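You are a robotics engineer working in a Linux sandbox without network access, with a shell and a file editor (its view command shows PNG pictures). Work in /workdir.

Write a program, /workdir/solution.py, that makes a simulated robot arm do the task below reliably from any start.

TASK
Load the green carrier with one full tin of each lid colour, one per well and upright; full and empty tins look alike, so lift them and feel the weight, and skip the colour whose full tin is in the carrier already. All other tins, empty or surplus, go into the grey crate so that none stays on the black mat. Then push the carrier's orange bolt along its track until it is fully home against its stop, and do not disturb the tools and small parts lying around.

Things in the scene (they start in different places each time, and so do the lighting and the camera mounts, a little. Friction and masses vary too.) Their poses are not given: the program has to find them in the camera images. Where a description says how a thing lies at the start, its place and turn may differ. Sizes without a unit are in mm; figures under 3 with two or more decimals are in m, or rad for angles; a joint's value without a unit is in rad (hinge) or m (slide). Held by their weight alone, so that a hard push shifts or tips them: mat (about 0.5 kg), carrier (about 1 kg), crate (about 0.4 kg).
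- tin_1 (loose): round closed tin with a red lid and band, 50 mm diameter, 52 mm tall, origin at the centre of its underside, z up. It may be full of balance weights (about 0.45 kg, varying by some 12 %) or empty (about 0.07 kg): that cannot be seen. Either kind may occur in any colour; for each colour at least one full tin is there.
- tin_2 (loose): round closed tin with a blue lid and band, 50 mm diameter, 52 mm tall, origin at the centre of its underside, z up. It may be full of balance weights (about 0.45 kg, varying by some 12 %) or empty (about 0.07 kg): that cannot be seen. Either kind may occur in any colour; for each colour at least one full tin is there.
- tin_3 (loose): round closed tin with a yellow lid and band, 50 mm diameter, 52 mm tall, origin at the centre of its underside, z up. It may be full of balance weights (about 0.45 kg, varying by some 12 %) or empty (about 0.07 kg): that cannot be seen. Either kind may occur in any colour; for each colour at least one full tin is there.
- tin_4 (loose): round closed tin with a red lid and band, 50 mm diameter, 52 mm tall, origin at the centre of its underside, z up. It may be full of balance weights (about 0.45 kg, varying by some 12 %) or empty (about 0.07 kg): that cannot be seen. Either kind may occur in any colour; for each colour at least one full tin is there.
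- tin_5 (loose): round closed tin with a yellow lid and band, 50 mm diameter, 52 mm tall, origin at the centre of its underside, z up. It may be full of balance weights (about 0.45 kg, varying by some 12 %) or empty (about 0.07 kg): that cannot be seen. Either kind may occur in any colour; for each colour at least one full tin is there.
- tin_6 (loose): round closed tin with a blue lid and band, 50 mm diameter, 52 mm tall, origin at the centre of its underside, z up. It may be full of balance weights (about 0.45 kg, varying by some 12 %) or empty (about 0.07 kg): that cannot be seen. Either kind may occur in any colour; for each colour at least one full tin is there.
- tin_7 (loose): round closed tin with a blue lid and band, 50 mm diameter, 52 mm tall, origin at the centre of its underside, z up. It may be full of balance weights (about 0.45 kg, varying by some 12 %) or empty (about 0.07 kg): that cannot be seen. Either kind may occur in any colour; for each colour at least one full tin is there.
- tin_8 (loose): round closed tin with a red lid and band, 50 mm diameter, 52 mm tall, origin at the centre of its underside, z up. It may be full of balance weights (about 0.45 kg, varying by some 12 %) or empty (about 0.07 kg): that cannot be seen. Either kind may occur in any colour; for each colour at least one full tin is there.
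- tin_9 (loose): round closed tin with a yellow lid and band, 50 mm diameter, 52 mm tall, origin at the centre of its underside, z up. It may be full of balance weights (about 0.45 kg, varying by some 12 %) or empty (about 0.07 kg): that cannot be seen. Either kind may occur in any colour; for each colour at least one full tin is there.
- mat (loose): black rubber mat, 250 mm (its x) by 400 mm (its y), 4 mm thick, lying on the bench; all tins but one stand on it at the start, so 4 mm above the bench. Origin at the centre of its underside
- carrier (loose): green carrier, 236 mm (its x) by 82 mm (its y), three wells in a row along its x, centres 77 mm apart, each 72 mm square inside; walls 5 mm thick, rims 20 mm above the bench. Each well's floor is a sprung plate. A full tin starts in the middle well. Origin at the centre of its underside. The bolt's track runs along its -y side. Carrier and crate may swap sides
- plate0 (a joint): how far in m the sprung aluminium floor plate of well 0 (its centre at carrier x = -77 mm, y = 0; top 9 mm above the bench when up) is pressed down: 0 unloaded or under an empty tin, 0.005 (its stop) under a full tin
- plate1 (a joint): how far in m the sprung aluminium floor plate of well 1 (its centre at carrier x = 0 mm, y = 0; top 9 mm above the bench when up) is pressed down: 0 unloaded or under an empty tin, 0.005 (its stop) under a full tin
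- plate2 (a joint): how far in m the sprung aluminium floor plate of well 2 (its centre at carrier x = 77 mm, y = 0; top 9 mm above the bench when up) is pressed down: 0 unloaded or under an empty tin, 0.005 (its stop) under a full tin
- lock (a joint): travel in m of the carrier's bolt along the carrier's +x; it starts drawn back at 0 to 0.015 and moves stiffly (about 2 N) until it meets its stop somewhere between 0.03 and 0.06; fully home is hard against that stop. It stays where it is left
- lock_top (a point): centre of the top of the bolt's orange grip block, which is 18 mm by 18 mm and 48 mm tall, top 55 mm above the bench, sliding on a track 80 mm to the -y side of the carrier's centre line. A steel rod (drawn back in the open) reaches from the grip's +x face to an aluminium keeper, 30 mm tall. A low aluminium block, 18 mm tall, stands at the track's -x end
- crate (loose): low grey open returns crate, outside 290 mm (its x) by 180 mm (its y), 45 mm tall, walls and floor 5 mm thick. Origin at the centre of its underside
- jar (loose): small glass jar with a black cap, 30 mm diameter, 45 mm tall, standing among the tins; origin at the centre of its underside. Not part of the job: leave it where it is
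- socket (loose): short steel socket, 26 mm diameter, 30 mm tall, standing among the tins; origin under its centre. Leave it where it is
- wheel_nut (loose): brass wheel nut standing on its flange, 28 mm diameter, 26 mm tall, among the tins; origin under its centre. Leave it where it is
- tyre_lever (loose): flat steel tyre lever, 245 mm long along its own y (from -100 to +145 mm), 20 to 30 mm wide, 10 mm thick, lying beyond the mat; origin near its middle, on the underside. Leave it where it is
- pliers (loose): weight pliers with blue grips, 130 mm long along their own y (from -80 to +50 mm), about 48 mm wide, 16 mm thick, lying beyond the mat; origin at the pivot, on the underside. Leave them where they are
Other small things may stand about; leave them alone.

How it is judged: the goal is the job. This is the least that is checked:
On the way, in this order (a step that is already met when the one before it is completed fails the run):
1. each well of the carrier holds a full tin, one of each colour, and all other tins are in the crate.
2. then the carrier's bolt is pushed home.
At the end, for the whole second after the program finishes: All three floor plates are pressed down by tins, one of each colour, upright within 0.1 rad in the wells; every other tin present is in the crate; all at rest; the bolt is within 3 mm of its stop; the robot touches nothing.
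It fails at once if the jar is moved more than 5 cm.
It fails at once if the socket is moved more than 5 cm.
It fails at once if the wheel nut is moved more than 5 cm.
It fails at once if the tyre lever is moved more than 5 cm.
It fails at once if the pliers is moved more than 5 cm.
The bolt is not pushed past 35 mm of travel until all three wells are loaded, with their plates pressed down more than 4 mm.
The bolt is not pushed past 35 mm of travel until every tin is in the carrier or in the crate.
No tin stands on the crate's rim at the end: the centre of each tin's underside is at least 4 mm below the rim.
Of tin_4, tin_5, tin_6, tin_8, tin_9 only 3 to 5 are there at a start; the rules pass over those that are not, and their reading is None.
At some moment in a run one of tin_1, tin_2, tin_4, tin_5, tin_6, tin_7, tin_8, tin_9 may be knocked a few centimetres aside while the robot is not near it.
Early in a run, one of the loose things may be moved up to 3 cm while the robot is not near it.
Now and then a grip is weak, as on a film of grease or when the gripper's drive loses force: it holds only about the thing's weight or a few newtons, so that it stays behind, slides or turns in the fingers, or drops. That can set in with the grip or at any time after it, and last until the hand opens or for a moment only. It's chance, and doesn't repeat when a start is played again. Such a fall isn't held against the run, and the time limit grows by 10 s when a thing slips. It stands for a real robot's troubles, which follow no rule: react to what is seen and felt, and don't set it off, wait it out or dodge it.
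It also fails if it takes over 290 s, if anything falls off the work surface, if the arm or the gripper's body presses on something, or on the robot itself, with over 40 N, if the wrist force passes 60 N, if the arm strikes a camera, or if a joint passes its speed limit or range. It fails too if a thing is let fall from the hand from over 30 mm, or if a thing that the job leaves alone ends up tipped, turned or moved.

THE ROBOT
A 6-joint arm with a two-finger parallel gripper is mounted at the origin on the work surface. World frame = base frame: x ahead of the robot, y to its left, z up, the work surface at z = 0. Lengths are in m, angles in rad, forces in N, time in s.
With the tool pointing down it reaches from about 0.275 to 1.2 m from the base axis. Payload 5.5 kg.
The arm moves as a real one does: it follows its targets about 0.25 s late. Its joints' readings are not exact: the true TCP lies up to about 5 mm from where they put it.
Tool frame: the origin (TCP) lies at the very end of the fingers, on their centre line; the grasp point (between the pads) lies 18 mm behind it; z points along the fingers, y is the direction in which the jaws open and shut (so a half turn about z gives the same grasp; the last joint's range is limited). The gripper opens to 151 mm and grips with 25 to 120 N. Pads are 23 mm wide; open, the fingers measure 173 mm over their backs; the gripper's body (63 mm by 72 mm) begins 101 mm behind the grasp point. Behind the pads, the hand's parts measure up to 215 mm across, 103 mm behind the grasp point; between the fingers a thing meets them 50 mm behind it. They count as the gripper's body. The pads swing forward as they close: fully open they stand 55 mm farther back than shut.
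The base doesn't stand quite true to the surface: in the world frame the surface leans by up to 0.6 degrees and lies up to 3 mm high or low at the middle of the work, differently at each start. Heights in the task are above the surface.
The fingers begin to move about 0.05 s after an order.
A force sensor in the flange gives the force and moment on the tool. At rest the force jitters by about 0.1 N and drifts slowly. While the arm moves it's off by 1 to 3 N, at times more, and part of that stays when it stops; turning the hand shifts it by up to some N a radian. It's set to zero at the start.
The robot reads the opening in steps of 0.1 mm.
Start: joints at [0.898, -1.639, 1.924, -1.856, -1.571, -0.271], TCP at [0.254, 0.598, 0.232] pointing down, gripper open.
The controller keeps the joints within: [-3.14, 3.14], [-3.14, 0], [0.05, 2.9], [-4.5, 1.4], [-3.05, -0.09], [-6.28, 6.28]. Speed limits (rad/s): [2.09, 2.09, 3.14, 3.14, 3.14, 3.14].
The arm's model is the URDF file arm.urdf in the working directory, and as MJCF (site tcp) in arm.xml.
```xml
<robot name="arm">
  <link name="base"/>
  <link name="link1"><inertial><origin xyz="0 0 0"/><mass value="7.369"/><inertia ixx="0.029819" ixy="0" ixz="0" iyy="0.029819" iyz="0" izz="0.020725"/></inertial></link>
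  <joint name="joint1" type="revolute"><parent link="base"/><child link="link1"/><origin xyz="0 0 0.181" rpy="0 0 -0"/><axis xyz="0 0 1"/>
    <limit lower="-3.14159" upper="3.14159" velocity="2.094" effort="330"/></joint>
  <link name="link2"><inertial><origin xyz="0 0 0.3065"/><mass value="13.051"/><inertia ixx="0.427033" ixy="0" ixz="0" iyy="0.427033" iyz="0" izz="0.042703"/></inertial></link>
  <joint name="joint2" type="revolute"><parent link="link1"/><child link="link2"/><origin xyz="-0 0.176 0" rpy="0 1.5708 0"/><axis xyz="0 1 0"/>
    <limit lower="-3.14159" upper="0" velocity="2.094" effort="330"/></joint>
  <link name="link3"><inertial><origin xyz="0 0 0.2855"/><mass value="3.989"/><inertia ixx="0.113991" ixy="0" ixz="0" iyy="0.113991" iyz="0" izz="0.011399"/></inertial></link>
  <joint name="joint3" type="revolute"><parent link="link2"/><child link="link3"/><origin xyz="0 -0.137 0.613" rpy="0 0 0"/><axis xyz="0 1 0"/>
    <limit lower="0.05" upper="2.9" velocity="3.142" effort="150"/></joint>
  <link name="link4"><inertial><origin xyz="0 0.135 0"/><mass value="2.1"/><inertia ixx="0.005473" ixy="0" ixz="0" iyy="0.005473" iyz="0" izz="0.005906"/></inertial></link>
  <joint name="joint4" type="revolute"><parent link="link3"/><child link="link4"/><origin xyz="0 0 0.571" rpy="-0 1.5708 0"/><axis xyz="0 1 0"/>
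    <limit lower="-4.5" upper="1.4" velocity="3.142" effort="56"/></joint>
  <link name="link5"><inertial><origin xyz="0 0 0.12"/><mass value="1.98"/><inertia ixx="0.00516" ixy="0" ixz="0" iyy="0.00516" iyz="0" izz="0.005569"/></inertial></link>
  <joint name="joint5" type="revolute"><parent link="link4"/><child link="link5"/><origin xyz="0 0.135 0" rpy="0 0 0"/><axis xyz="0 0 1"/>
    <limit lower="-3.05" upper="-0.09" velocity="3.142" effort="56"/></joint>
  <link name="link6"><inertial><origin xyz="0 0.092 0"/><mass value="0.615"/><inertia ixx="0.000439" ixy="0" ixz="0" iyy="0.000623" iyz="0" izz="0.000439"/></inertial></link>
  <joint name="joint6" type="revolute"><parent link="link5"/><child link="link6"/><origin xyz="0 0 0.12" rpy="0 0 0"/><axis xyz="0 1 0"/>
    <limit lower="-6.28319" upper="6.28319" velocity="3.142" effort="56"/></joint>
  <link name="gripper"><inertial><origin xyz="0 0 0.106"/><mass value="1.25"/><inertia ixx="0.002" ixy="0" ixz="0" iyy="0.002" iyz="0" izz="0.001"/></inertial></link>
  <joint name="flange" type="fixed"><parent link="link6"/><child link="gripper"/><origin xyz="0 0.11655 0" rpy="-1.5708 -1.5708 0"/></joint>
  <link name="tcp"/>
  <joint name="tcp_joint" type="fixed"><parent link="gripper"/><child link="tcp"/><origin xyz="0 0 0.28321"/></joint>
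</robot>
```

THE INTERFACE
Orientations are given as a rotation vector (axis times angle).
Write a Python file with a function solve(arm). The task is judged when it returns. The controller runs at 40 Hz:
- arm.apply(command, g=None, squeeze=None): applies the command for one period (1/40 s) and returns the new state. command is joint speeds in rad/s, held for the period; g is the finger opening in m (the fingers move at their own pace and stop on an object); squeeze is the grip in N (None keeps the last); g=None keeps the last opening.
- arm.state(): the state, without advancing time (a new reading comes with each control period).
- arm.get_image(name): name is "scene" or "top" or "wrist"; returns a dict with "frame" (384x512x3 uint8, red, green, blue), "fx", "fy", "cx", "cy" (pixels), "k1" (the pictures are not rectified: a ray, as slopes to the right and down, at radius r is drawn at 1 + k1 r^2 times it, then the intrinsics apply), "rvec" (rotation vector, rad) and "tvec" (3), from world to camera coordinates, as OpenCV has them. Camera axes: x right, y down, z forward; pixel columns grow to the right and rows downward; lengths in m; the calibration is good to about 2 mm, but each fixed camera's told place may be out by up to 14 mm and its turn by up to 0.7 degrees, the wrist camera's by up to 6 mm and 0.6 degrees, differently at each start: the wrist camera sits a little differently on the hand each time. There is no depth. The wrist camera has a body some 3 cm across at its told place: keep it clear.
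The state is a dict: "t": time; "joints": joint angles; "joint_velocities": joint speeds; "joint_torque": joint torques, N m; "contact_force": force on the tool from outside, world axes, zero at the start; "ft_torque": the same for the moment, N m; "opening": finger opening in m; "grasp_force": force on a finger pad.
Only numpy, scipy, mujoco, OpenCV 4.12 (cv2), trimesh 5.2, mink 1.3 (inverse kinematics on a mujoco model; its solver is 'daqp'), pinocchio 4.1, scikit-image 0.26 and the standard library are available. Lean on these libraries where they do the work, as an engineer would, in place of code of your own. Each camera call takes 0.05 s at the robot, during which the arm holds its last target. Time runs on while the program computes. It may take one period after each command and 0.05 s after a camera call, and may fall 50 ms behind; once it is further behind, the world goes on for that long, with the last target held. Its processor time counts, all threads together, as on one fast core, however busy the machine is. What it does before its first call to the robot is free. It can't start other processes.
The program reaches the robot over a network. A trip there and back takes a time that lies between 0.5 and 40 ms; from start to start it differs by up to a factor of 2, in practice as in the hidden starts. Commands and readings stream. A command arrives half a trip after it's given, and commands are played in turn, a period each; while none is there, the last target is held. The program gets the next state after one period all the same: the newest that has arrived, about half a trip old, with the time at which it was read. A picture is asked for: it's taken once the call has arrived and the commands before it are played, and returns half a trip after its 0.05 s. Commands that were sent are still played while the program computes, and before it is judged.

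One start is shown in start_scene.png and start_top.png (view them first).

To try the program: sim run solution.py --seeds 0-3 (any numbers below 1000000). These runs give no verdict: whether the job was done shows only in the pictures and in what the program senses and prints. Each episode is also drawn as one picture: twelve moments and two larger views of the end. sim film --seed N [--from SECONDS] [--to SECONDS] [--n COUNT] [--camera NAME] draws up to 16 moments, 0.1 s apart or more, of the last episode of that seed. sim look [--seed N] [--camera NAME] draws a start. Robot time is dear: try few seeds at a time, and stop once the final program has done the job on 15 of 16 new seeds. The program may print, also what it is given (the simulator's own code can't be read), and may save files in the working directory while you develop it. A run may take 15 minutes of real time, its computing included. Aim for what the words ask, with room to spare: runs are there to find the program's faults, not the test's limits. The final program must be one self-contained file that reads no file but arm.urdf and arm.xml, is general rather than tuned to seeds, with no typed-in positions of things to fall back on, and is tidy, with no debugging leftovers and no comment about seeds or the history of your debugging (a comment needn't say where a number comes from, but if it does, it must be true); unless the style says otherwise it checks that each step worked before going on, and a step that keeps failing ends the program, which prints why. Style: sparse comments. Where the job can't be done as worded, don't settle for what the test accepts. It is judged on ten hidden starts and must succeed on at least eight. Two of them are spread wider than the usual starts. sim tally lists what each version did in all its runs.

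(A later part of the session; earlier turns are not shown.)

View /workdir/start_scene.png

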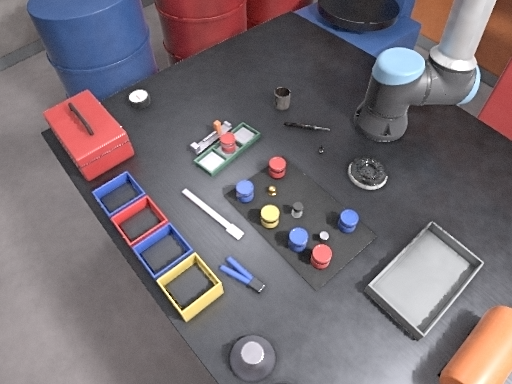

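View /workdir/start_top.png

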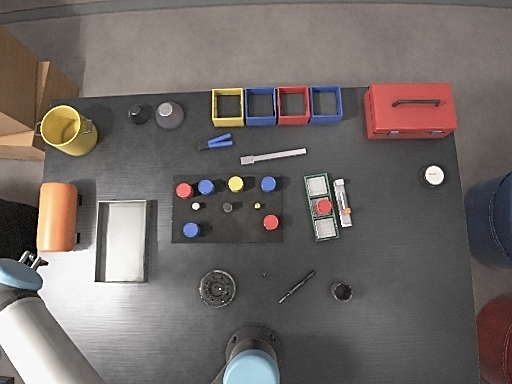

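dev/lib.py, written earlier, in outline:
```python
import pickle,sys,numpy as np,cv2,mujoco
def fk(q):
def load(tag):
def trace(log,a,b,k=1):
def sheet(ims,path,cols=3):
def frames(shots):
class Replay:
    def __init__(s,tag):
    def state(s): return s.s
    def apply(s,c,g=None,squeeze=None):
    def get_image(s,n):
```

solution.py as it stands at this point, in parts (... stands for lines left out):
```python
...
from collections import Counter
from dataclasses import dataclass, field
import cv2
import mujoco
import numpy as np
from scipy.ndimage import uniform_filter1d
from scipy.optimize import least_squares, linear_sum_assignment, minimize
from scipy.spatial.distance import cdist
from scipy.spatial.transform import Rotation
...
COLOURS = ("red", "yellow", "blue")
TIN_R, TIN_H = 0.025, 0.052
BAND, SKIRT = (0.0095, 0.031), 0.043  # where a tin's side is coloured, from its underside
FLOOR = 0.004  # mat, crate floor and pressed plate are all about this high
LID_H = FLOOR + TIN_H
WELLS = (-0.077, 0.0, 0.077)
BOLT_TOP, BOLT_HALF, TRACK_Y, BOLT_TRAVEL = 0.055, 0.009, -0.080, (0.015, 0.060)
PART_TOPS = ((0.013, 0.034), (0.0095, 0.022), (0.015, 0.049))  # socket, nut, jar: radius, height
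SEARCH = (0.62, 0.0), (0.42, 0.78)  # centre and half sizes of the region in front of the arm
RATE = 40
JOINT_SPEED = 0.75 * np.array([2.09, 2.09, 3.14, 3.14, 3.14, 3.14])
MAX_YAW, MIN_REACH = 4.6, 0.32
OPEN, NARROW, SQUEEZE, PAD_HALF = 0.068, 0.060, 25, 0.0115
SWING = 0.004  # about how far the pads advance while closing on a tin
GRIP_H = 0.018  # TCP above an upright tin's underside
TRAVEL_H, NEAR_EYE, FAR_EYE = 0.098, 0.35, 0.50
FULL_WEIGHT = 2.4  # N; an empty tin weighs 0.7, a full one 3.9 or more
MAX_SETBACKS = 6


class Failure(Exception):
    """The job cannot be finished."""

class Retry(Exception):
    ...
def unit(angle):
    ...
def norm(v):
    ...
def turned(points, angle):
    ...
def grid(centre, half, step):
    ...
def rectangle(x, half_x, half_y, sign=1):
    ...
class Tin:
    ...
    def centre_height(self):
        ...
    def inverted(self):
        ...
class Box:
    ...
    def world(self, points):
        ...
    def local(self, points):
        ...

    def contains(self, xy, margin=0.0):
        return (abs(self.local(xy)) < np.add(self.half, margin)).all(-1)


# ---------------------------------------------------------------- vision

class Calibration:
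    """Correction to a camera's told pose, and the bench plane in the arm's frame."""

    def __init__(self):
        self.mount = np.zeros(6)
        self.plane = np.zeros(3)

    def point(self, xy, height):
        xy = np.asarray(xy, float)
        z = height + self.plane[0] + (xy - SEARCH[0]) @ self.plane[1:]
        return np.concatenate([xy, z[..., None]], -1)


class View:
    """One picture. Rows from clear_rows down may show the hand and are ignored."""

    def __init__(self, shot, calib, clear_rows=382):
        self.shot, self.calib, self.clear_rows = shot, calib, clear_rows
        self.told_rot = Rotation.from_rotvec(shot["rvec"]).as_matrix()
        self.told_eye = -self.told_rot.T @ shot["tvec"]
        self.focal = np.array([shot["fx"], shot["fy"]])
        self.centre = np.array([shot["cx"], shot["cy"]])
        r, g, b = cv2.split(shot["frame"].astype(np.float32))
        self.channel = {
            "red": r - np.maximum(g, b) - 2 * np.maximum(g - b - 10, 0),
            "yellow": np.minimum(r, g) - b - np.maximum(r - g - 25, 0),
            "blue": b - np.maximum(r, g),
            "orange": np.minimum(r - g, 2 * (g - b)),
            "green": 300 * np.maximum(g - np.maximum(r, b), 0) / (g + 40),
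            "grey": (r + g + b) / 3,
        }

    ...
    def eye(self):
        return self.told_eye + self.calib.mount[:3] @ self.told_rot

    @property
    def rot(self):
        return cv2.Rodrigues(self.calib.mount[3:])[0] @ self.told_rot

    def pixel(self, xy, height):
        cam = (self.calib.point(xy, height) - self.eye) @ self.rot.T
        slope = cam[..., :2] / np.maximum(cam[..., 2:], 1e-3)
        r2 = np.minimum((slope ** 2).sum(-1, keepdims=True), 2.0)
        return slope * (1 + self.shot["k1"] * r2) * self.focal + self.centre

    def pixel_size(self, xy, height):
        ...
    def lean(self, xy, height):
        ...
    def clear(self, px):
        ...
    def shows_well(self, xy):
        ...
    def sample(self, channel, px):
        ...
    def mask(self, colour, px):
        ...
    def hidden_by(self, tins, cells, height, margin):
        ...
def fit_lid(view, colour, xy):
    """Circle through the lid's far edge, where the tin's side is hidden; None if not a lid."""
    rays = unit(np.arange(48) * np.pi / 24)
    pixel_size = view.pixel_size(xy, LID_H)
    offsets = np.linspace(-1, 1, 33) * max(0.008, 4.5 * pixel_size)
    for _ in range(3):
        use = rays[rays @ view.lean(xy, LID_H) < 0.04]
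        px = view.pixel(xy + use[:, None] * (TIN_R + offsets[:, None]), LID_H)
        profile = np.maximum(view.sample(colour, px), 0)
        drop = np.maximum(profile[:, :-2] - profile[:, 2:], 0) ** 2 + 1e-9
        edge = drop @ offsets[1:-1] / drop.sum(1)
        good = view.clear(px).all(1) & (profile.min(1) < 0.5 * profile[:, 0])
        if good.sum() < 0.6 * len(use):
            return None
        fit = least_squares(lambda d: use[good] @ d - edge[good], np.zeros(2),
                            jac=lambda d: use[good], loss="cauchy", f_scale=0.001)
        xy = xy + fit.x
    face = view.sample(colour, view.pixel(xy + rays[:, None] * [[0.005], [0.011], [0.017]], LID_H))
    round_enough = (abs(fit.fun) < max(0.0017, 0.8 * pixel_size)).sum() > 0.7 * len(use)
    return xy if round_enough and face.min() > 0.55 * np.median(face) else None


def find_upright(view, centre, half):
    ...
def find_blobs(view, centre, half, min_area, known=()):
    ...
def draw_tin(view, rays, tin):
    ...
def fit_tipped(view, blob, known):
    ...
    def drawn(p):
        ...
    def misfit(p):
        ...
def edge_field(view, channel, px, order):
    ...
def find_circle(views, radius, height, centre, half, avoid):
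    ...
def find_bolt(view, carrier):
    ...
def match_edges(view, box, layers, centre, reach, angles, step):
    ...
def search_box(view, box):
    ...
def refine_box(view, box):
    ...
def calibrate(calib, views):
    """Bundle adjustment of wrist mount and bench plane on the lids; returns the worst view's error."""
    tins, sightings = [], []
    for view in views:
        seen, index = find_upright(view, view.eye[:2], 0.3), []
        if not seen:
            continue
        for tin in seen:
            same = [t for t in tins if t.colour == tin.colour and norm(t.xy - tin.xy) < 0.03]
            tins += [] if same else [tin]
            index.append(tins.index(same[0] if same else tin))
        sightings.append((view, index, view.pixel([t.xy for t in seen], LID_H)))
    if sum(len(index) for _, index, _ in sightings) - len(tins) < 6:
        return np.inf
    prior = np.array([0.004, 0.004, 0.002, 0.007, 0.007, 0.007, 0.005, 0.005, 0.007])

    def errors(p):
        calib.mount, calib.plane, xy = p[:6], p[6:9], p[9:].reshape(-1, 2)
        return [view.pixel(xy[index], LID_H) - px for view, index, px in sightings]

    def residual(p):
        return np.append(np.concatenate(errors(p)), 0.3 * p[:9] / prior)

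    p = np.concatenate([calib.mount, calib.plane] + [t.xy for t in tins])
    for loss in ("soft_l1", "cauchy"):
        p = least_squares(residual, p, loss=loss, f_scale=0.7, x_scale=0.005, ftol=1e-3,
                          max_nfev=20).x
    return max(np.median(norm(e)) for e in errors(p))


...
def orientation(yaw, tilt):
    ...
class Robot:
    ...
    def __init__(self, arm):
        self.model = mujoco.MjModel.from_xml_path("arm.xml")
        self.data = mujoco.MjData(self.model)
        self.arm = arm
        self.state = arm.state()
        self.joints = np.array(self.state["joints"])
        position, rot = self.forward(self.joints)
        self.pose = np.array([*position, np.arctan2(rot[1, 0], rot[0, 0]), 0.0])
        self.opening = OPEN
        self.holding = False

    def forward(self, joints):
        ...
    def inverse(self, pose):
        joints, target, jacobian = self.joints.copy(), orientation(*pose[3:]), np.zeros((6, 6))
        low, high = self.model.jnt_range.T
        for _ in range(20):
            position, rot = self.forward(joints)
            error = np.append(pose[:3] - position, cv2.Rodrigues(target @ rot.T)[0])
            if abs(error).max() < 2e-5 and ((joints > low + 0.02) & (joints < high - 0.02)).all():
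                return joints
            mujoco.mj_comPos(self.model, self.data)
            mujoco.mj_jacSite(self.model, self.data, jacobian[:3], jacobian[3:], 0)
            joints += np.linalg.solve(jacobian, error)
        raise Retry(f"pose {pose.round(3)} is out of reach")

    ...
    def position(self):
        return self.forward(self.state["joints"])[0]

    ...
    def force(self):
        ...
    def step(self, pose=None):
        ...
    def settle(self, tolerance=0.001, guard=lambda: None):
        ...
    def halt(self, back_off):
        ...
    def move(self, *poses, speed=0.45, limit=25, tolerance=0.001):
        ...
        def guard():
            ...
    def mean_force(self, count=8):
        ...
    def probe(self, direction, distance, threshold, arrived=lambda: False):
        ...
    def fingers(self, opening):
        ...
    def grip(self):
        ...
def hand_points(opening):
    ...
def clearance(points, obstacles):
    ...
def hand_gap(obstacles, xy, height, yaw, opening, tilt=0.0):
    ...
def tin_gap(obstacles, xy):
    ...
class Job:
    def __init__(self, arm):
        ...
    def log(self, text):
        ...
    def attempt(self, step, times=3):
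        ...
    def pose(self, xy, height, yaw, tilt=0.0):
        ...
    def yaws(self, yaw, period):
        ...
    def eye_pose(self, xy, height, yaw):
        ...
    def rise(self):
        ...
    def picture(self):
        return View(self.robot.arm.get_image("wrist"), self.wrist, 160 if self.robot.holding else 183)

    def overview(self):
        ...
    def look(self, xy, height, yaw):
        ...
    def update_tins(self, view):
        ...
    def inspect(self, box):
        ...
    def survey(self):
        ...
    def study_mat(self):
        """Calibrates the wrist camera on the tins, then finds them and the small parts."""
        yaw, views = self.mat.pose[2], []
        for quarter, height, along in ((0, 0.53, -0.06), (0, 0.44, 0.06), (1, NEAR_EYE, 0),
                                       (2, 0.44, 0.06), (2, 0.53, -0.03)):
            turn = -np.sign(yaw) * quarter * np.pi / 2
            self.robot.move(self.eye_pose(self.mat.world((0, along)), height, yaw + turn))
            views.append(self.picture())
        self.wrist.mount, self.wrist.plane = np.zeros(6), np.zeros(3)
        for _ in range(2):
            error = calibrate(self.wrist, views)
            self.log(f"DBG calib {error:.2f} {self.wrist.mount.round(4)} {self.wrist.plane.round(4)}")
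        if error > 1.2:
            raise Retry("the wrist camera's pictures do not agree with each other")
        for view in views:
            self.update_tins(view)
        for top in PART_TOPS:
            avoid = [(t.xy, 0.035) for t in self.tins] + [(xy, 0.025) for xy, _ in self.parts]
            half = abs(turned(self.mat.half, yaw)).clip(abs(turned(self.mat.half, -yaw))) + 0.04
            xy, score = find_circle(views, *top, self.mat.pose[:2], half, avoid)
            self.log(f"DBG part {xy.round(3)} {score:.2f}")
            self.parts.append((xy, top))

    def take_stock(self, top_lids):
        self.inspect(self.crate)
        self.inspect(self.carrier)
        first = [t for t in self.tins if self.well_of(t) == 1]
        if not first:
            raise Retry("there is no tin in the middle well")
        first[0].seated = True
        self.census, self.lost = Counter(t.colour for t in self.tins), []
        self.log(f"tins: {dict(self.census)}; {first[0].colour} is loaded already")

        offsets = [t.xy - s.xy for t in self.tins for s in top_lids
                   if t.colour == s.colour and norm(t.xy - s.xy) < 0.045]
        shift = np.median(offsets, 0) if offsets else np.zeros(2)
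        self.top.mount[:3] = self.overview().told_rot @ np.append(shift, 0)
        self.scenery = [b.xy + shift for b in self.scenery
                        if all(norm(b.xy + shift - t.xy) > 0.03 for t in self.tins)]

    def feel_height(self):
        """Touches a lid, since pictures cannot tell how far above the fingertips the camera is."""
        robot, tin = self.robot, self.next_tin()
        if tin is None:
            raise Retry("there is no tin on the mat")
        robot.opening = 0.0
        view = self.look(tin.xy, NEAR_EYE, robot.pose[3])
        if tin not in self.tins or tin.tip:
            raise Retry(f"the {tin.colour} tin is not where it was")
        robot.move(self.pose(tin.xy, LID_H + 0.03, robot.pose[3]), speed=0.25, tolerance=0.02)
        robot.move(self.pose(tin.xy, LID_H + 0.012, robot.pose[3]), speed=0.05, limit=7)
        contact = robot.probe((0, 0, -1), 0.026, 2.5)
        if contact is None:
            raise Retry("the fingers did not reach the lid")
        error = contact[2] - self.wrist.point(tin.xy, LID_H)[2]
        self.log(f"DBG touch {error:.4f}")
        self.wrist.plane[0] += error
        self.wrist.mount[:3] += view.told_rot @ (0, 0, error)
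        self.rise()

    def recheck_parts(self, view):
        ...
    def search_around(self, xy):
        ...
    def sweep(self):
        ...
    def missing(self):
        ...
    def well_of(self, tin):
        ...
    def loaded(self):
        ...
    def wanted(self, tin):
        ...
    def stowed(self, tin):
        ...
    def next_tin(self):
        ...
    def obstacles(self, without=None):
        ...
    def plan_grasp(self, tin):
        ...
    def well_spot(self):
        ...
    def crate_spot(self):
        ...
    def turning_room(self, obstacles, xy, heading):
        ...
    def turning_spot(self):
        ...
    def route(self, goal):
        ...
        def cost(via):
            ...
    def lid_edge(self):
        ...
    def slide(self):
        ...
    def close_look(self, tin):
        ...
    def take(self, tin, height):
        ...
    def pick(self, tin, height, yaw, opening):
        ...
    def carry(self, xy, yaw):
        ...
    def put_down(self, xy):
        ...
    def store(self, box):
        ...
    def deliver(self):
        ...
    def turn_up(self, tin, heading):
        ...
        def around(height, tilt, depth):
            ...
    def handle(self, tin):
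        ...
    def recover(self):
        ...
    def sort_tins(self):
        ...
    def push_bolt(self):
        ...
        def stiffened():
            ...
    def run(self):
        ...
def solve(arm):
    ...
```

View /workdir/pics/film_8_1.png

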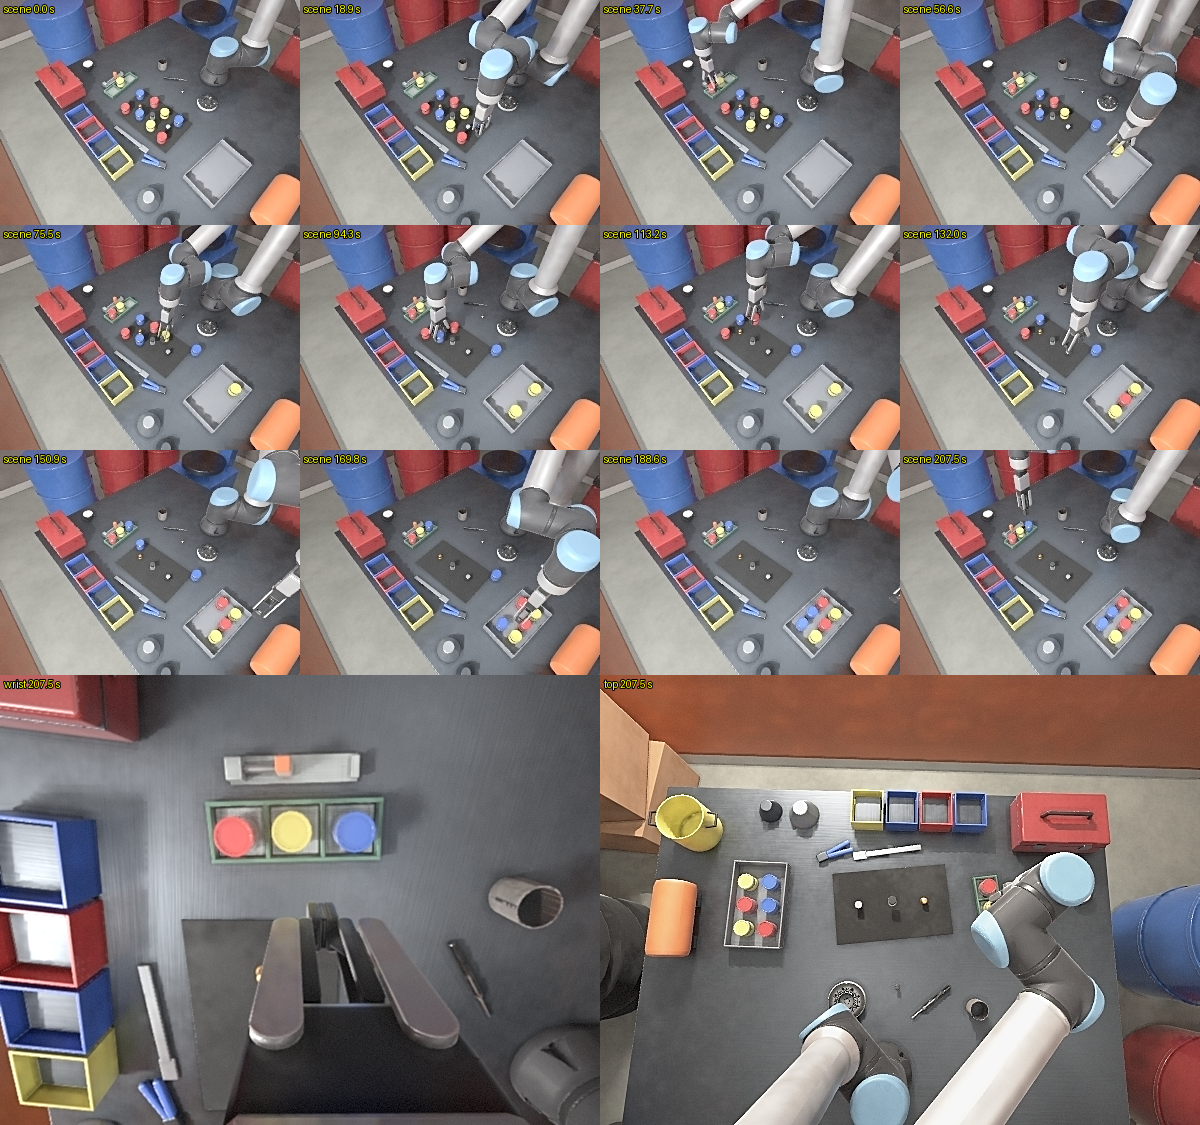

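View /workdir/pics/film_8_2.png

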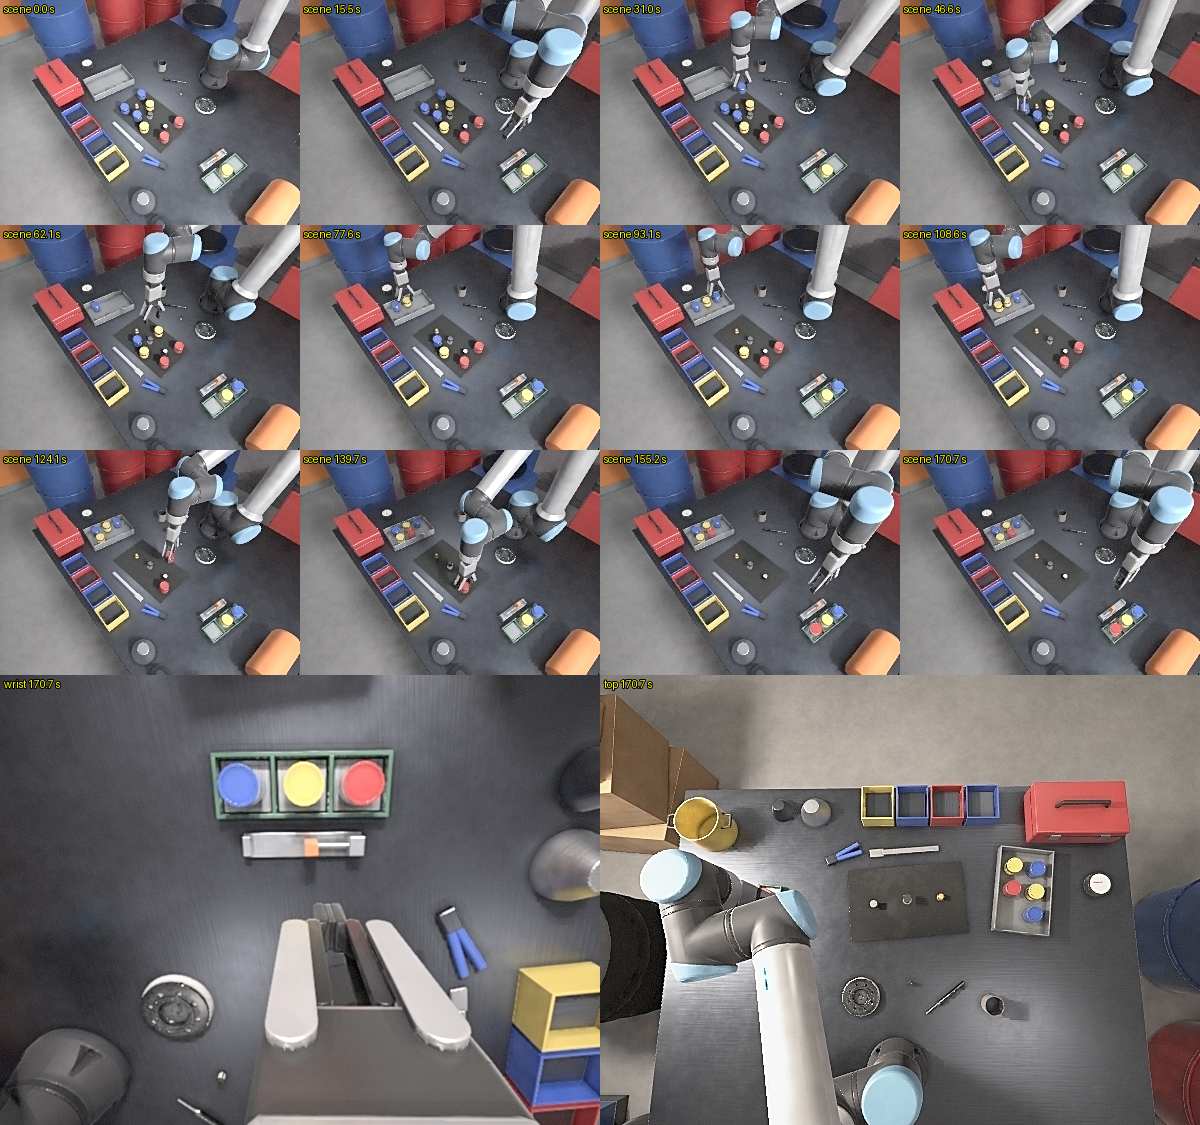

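```bash
cd /workdir; cat > dev/a6.py <<'E'
from lib import *
import solution as S
from scipy.optimize import least_squares
for tag in ('1e2a','9f64','a699','bf0b'):
    log,shots=load(tag)
    for mode in ('','b','q','qb','qbf','vb','k','kb','qkb'):
        cal=S.Calibration(); sh=[s for s in shots if s['name']=='wrist'][1:6]; V=[S.View(s,cal,183) for s in sh]
        f0=V[0].focal.copy(); told=[(v.told_eye.copy(),v.told_rot.copy()) for v in V]
        Q=[s['state']['joints'] for s in sh]; F=[fk(q) for q in Q]
        dirs=[np.sign(sum(l['cmd'] for l in log if s['state']['t']-1.2<l['t']<s['state']['t'])) for s in sh]
        for it in range(3):
            tins=[];G=[]
            for v in V:
                I=[];P=[]
                for s in S.find_upright(v,v.eye[:2],.3):
                    same=[t for t in tins if t.colour==s.colour and S.norm(t.xy-s.xy)<.03]
                    tins+=[] if same else [s]; I.append(tins.index(same[0] if same else s)); P.append(v.pixel(s.xy,S.LID_H))
                G.append((v,I,np.array(P)))
            on=lambda c:1 if c in mode else 1e-3
            pr=np.r_[np.repeat([.004,.007,.005,.008],[3,3,1,2]),.01*on('f'),.0007*on('b'),np.ones(6)*.003*on('q'),np.ones(6)*.001*on('k'),np.tile([.0005]*3+[.001]*3,5)*on('v')]
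            n=len(pr)
            def res(u):
                p=u[:n]*pr; cal.mount,cal.plane=p[:6],p[6:9]; xy=u[n:].reshape(-1,2)*.005; out=[]
                for k,(v,I,P) in enumerate(G):
                    v.focal=f0*(1+p[9]); e=p[23+6*k:29+6*k]
                    p1,R1=fk(Q[k]+p[11:17]+p[17:23]*dirs[k]); D=R1@F[k][1].T
                    v.told_eye=p1+D@(told[k][0]-F[k][0])+e[:3]; v.told_rot=cv2.Rodrigues(e[3:])[0]@told[k][1]@D.T
                    le=v.lean(xy[I],S.LID_H); le=le/np.maximum(S.norm(le),.08)[:,None]
                    out.append((v.pixel(xy[I]-le*p[10],S.LID_H)-P).ravel())
                return np.concatenate(out+[.15*u[:n]])
            u=np.r_[np.zeros(n) if it==0 else u[:n],np.concatenate([t.xy for t in tins])/.005]
            u=least_squares(res,u,loss='soft_l1',f_scale=.5,ftol=1e-4).x; r=res(u)[:-n]
        print(tag,'%4s'%mode,'rms %.2f'%r.std(),((u[:n]*pr)[:23]*1000).round(1))
E
python dev/a6.py
```

```text
1e2a      rms 0.19 [ -7.2  -3.9  -1.9   0.3 -23.7  11.5   4.2 -10.2   7.9   0.    0.   -0.   -0.   -0.   -0.    0.   -0.    0.    0.   -0.   -0.   -0.    0. ]
1e2a    b rms 0.19 [ -7.1  -3.5  -2.3  -0.3 -23.8  12.3   3.3 -10.    7.9   0.    0.3   0.   -0.   -0.   -0.    0.   -0.    0.    0.   -0.   -0.   -0.    0. ]
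1e2a    q rms 0.12 [ -3.5  -4.   -1.6  -0.3 -10.1  -5.    5.5   0.1   4.3   0.    0.    0.   -1.3  -1.3  -6.1   0.3   0.2   0.    0.   -0.   -0.   -0.    0. ]
1e2a   qb rms 0.09 [-3.3 -3.1 -1.2 -2.7 -9.8 -4.5  3.9  0.3  3.9  0.   0.6  0.  -1.6 -1.4 -6.6 -1.3  0.1  0.  -0.   0.  -0.  -0.   0. ]
1e2a  qbf rms 0.08 [-3.3 -3.4 -1.5 -2.8 -9.9 -4.5  4.   0.5  4.1  4.2  0.5  0.  -1.5 -1.3 -6.3 -0.4  0.1  0.  -0.   0.  -0.  -0.   0. ]
1e2a   vb rms 0.06 [-3.  -2.5 -0.5 -4.  -8.8 -5.4  2.3 -8.7  9.   0.   0.5 -0.  -0.  -0.  -0.  -0.   0.   0.   0.   0.  -0.  -0.  -0. ]
1e2a    k rms 0.11 [-3.1 -3.  -3.7 -0.8 -8.9 -7.1  3.3 -8.6  8.5  0.   0.  -0.   0.  -0.  -0.   0.   0.   0.9  2.3  0.8 -0.2  0.   0.7]
1e2a   kb rms 0.10 [-2.8 -2.6 -3.  -2.5 -8.5 -6.1  1.6 -9.6  8.5  0.   0.5  0.   0.  -0.  -0.   0.   0.   1.   1.9  0.9 -0.4  0.1  0.8]
1e2a  qkb rms 0.07 [-2.6 -3.  -0.7 -3.8 -7.7 -6.7  2.  -2.9  5.3  0.   0.8  0.   0.3 -3.2 -4.  -1.6  0.6  0.4  0.1  0.3 -0.4 -0.1  0.3]
9f64      rms 0.26 [  5.7   2.3  -6.9  -8.   -5.3  13.5   0.9 -22.3   2.4  -0.    0.    0.   -0.   -0.   -0.    0.   -0.    0.    0.   -0.    0.   -0.   -0. ]
9f64    b rms 0.24 [  5.7   2.6  -6.2  -9.   -5.   12.5  -1.  -22.6   1.2  -0.    0.9   0.   -0.   -0.   -0.    0.    0.    0.    0.   -0.    0.   -0.   -0. ]
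9f64    q rms 0.12 [  4.6  -0.8  -4.7  -3.8  -1.2  -4.3   1.  -11.6  -1.1   0.    0.   -0.    0.4  -2.6  -6.6   0.1   0.9  -0.    0.   -0.    0.   -0.    0. ]
9f64   qb rms 0.09 [  4.7  -0.2  -4.5  -5.1  -0.7  -5.2   0.3 -11.5  -1.7   0.    0.8  -0.   -0.1  -3.1  -5.7   0.8   1.1  -0.    0.   -0.   -0.   -0.    0. ]
9f64  qbf rms 0.09 [  4.7  -0.4  -4.3  -5.4  -0.6  -5.4   0.1 -11.4  -1.9   2.3   0.7   0.   -0.2  -3.   -6.1   0.5   1.1  -0.    0.   -0.   -0.   -0.    0. ]
9f64   vb rms 0.09 [  4.4   0.9  -5.9  -5.6  -2.8  -2.9  -1.2 -21.2   1.2   0.    0.8   0.   -0.   -0.   -0.    0.    0.    0.    0.   -0.    0.   -0.   -0. ]
9f64    k rms 0.11 [  5.8   2.1  -6.9  -5.6   2.1  -6.8   4.3 -18.7   2.1   0.    0.   -0.   -0.   -0.   -0.    0.    0.    0.2   2.7   0.7   1.2  -2.7   0.4]
9f64   kb rms 0.11 [  5.8   2.2  -6.8  -6.1   2.   -6.5   3.9 -18.8   2.    0.    0.2  -0.   -0.   -0.   -0.    0.    0.    0.2   2.5   0.7   1.1  -2.8   0.4]
9f64  qkb rms 0.09 [  4.4  -0.1  -3.9  -5.6  -1.6  -4.5   0.2 -11.5  -1.8   0.    0.7  -0.   -0.8  -2.3  -5.9   1.1   0.9   0.1   0.3   0.   -0.1  -0.1   0.2]
a699      rms 0.28 [  4.   -1.5   0.1  -4.7  -2.4  -9.    0.7 -18.6  13.7   0.    0.    0.   -0.   -0.   -0.   -0.    0.    0.    0.   -0.    0.    0.    0. ]
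a699    b rms 0.28 [  4.   -1.3  -0.3  -4.7  -2.4  -9.1   0.1 -18.1  10.4   0.    0.5   0.   -0.   -0.   -0.   -0.    0.    0.    0.   -0.    0.    0.    0. ]
a699    q rms 0.13 [ 4.2 -2.4 -0.2 -3.4 -0.8 -6.9  0.8 -7.9  7.7  0.   0.   0.  -0.9 -2.9 -8.   0.8  1.3  0.  -0.   0.  -0.   0.  -0. ]
a699   qb rms 0.10 [ 4.1 -2.2 -0.6 -3.6 -1.  -6.8  0.1 -6.5  2.3  0.   0.8  0.  -2.3 -2.6 -7.9  1.1  1.3  0.  -0.   0.  -0.   0.   0. ]
a699  qbf rms 0.08 [ 4.  -1.7 -1.6 -5.7 -1.4 -6.6 -1.6 -6.8  0.2  7.2  0.8 -0.  -1.3 -2.3 -7.1  1.3  1.2  0.   0.  -0.   0.  -0.   0. ]
a699   vb rms 0.08 [  4.1  -0.4  -2.1  -5.4  -3.   -6.7  -3.1 -16.    4.2   0.    0.9  -0.   -0.   -0.   -0.    0.    0.    0.   -0.   -0.    0.    0.    0. ]
a699    k rms 0.15 [  4.2  -0.   -1.4  -7.8  -0.6 -15.5  -2.1 -17.2   7.6   0.    0.    0.    0.   -0.   -0.    0.    0.    1.8  -0.3  -0.6  -1.3   0.6   1.8]
a699   kb rms 0.12 [  4.    0.1  -2.1  -7.4  -1.1 -15.2  -3.3 -15.8   1.8   0.    0.9  -0.    0.   -0.   -0.    0.    0.    1.8  -0.2  -0.5  -1.2   0.5   1.8]
a699  qkb rms 0.08 [ 4.  -1.3 -0.9 -5.6 -1.2 -8.9 -0.7 -8.6  2.3  0.   0.9  0.  -1.6 -2.8 -5.8  1.6  1.6  0.6 -0.4 -0.3 -0.7  0.2  0.7]
bf0b      rms 0.26 [-0.1 -4.1 -1.1 -0.9  3.5 -0.4  0.2 -6.7 18.1  0.   0.   0.  -0.  -0.  -0.  -0.   0.   0.   0.  -0.   0.   0.   0. ]
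bf0b    b rms 0.23 [-0.  -3.9 -1.8 -0.9  3.5 -0.4 -0.9 -8.6 13.4  0.   0.9 -0.  -0.  -0.  -0.  -0.   0.   0.   0.  -0.   0.  -0.   0. ]
bf0b    q rms 0.15 [-0.1 -4.8 -2.1  0.2  4.7 -1.1 -1.   3.2  8.6  0.   0.  -0.   0.6 -1.2 -7.4 -2.   0.5  0.  -0.   0.  -0.   0.  -0. ]
bf0b   qb rms 0.08 [-0.1 -4.6 -2.5  0.   4.6 -0.1 -1.7  1.3  3.5  0.   1.2 -0.  -1.6 -1.3 -7.1 -0.7  0.3  0.  -0.   0.  -0.   0.   0. ]
bf0b  qbf rms 0.06 [-0.1 -4.1 -3.4 -1.7  4.4  0.3 -3.1  0.4  1.2  5.6  1.2 -0.  -0.8 -1.2 -6.7 -0.4  0.2  0.  -0.   0.   0.   0.   0. ]
bf0b   vb rms 0.06 [-0.2 -2.7 -3.5 -2.4  2.8  0.4 -4.  -4.8  4.3  0.   1.2  0.  -0.  -0.  -0.  -0.   0.   0.  -0.  -0.   0.   0.   0. ]
bf0b    k rms 0.15 [ 0.9 -2.6 -2.5 -3.7  6.7 -5.5 -2.5 -4.5  7.7  0.   0.   0.   0.  -0.  -0.   0.   0.   1.5 -0.3 -0.6 -0.6  0.6  1.4]
bf0b   kb rms 0.08 [ 0.3 -2.7 -3.7 -3.   5.2 -4.9 -4.1 -5.   3.   0.   1.2 -0.   0.  -0.  -0.   0.   0.   1.6 -0.1 -0.5 -0.7  0.5  1.7]
bf0b  qkb rms 0.06 [-0.1 -3.4 -2.8 -2.5  4.7 -1.9 -2.6 -0.3  3.   0.   1.3 -0.  -0.6 -2.  -4.3  0.6  0.6  0.7 -0.3 -0.3 -0.6  0.3  0.9]
```

```bash
cd /workdir; cat > dev/ed.py <<'E'
s=open('/workdir/solution.py').read()
def rep(a,b):
    global s
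    assert s.count(a)>=1,a
    s=s.replace(a,b)
def cut(a,b,new):
    global s
    i=s.index(a); k=s.index(b,i); s=s[:i]+new+s[k:]
def save(): open('/workdir/solution.py','w').write(s)
E
python - <<'E'
import sys;sys.path.insert(0,'dev')
from ed import *
cut("class Calibration:","    def point(",'''class Calibration:
    """Corrections to a camera's told pose and to the joint readings, and the bench plane."""

    def __init__(self):
        self.mount, self.joints, self.plane = np.zeros(6), np.zeros(6), np.zeros(3)

''')
cut("    def __init__(self, shot, calib","        self.focal",'''    def __init__(self, shot, calib, clear_rows=382, carried_by=None):
        self.shot, self.calib, self.clear_rows = shot, calib, clear_rows
        self.carried_by = carried_by  # the hand's pose as a function of the joint corrections
        self.place()
''')
cut("    @property\n    def eye","    def pixel(",'''    def place(self):
        rot = cv2.Rodrigues(np.asarray(self.shot["rvec"], float))[0]
        eye = -rot.T @ self.shot["tvec"]
        if self.carried_by:
            (told, told_rot), (true, true_rot) = map(self.carried_by, (0, self.calib.joints))
            bend = true_rot @ told_rot.T
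            eye, rot = true + bend @ (eye - told), rot @ bend.T
        self.eye = eye + self.calib.mount[:3] @ rot
        self.rot = cv2.Rodrigues(self.calib.mount[3:])[0] @ rot

''')
rep("(TIN_R + offsets[:, None])","(radius + offsets[:, None])")
rep("    offsets = np.linspace(-1, 1, 33)","    radius = TIN_R + 0.45 * pixel_size  # colour bleeds outwards\n    offsets = np.linspace(-1, 1, 33)")
rep('''"""Bundle adjustment of wrist mount and bench plane on the lids; returns the worst view's error."""''','''"""Bundle adjustment on the lids; returns the worst view's error in pixels."""''')
cut("    prior = np.array([0.004","    for loss in",'''    prior = 0.001 * np.array([4, 4, 2, 7, 7, 7] + [0.1, 2, 2, 6, 2, 0.1] + [5, 6, 6])

    def errors(p):
        calib.mount, calib.joints, calib.plane, xy = np.split(p, [6, 12, 15])
        for view in views:
            view.place()
        return [view.pixel(xy.reshape(-1, 2)[index], LID_H) - px for view, index, px in sightings]

    def residual(p):
        return np.append(np.concatenate(errors(p)), 0.2 * p[:15] / prior)

    p = np.concatenate([calib.mount, calib.joints, calib.plane] + [t.xy for t in tins])
''')
rep("f_scale=0.7","f_scale=0.5")
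rep('''        self.joints = np.array(self.state["joints"])
''','''        self.joints, self.correction = np.array(self.state["joints"]), np.zeros(6)
''')
rep("position, rot = self.forward(joints)\n","position, rot = self.forward(joints + self.correction)\n")
rep('self.forward(self.state["joints"])[0]','self.forward(self.state["joints"] + self.correction)[0]')
rep('''        return View(self.robot.arm.get_image("wrist"), self.wrist, 160 if self.robot.holding else 183)
''','''        robot, joints = self.robot, self.robot.joints
        return View(robot.arm.get_image("wrist"), self.wrist, 160 if robot.holding else 183,
                    lambda correction: robot.forward(joints + correction))
''')
rep('''        self.wrist.mount, self.wrist.plane = np.zeros(6), np.zeros(3)
''','')
rep('''        yaw, views = self.mat.pose[2], []
''','''        self.wrist, yaw, views = Calibration(), self.mat.pose[2], []
''')
rep('''with each other")
''','''with each other")
        self.robot.correction = self.wrist.joints
''')
rep("{self.wrist.plane.round(4)}","{self.wrist.joints.round(4)} {self.wrist.plane.round(4)}")
rep(".told_rot @",".rot @")
rep("FULL_WEIGHT = 2.4","FULL_WEIGHT = 2.6")
save()
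E
cat > dev/a7.py <<'E'
from lib import *
import solution as S,time
for tag in sys.argv[1:]:
    r=Replay(tag); j=S.Job(r); l=j.survey(); t=time.time(); j.study_mat(); print(time.time()-t); j.take_stock(l)
E
python dev/a7.py 1e2a 9f64 a699 bf0b 2>&1 | grep -v part
```

```text
   0.1 s  DBG top carrier [ 0.512  0.276 -0.105] 0.22
   0.1 s  DBG top crate [ 0.46  -0.4    0.035] 0.65
   6.7 s  DBG calib 0.28 [-0.0067 -0.0038  0.0006 -0.0018 -0.022   0.0076] [ 0.     -0.0002  0.0007 -0.001  -0.0007 -0.    ] [ 0.0023 -0.0121  0.0081]
   6.7 s  DBG calib 0.34 [-0.0062 -0.0029 -0.0001 -0.0032 -0.0214  0.0107] [ 0.      0.0003  0.0021 -0.0026 -0.0012 -0.    ] [ 0.0003 -0.008   0.0059]
0.8183841705322266
   8.3 s  DBG crate [ 0.457  -0.393   0.0873] 0.74
  10.2 s  DBG carrier [ 0.499   0.276  -0.1134] 0.56
  10.2 s  tins: {'red': 3, 'yellow': 3, 'blue': 3}; red is loaded already
   0.1 s  DBG top carrier [ 0.52  -0.34   0.105] 0.21
   0.1 s  DBG top crate [ 0.528  0.44  -0.035] 0.73
   6.7 s  DBG calib 0.37 [ 0.0054  0.0017 -0.0038 -0.0091 -0.0061  0.0138] [ 0.     -0.0012  0.0013 -0.0008 -0.0006 -0.    ] [-0.0022 -0.0258  0.0017]
   6.7 s  DBG calib 0.40 [ 0.0054  0.0005 -0.0019 -0.0078 -0.0054  0.0117] [ 0.     -0.0012  0.0018 -0.002  -0.0009 -0.    ] [-0.0011 -0.0173  0.0015]
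0.8075790405273438
   8.5 s  DBG crate [ 0.534  0.426 -0.   ] 0.70
  10.8 s  DBG carrier [ 0.531  -0.358   0.1484] 0.55
  10.8 s  tins: {'red': 3, 'yellow': 3, 'blue': 3}; yellow is loaded already
   0.1 s  DBG top carrier [ 0.52  -0.34   0.105] 0.21
   0.1 s  DBG top crate [ 0.528  0.44  -0.035] 0.73
   6.7 s  DBG calib 0.14 [ 0.0039 -0.0024 -0.0005 -0.0033 -0.0017 -0.0073] [-0.     -0.0007 -0.0022 -0.0083  0.0012  0.    ] [-0.0016 -0.0074  0.0009]
   6.7 s  DBG calib 0.09 [ 0.0041 -0.0022 -0.0003 -0.0035 -0.0012 -0.0078] [-0.     -0.0004 -0.0013 -0.0076  0.0006  0.    ] [-0.0009 -0.0059  0.0019]
0.8058533668518066
   8.5 s  DBG crate [ 0.538   0.429  -0.0262] 0.70
  10.8 s  DBG carrier [ 0.536  -0.362   0.1309] 0.54
  11.4 s  DBG carrier [ 0.539  -0.351   0.1396] 0.32
  12.0 s  DBG carrier [ 0.48   -0.41   -0.1571] 0.00
Traceback (most recent call last):
  File "/workdir/dev/a7.py", line 4, in <module>
    r=Replay(tag); j=S.Job(r); l=j.survey(); t=time.time(); j.study_mat(); print(time.time()-t); j.take_stock(l)
                                                                                                 ~~~~~~~~~~~~^^^
  File "/workdir/solution.py", line 739, in take_stock
    self.inspect(self.carrier)
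    ~~~~~~~~~~~~^^^^^^^^^^^^^^
  File "/workdir/solution.py", line 688, in inspect
    raise Retry(f"cannot make out the {box.name}")
solution.Retry: cannot make out the carrier
```

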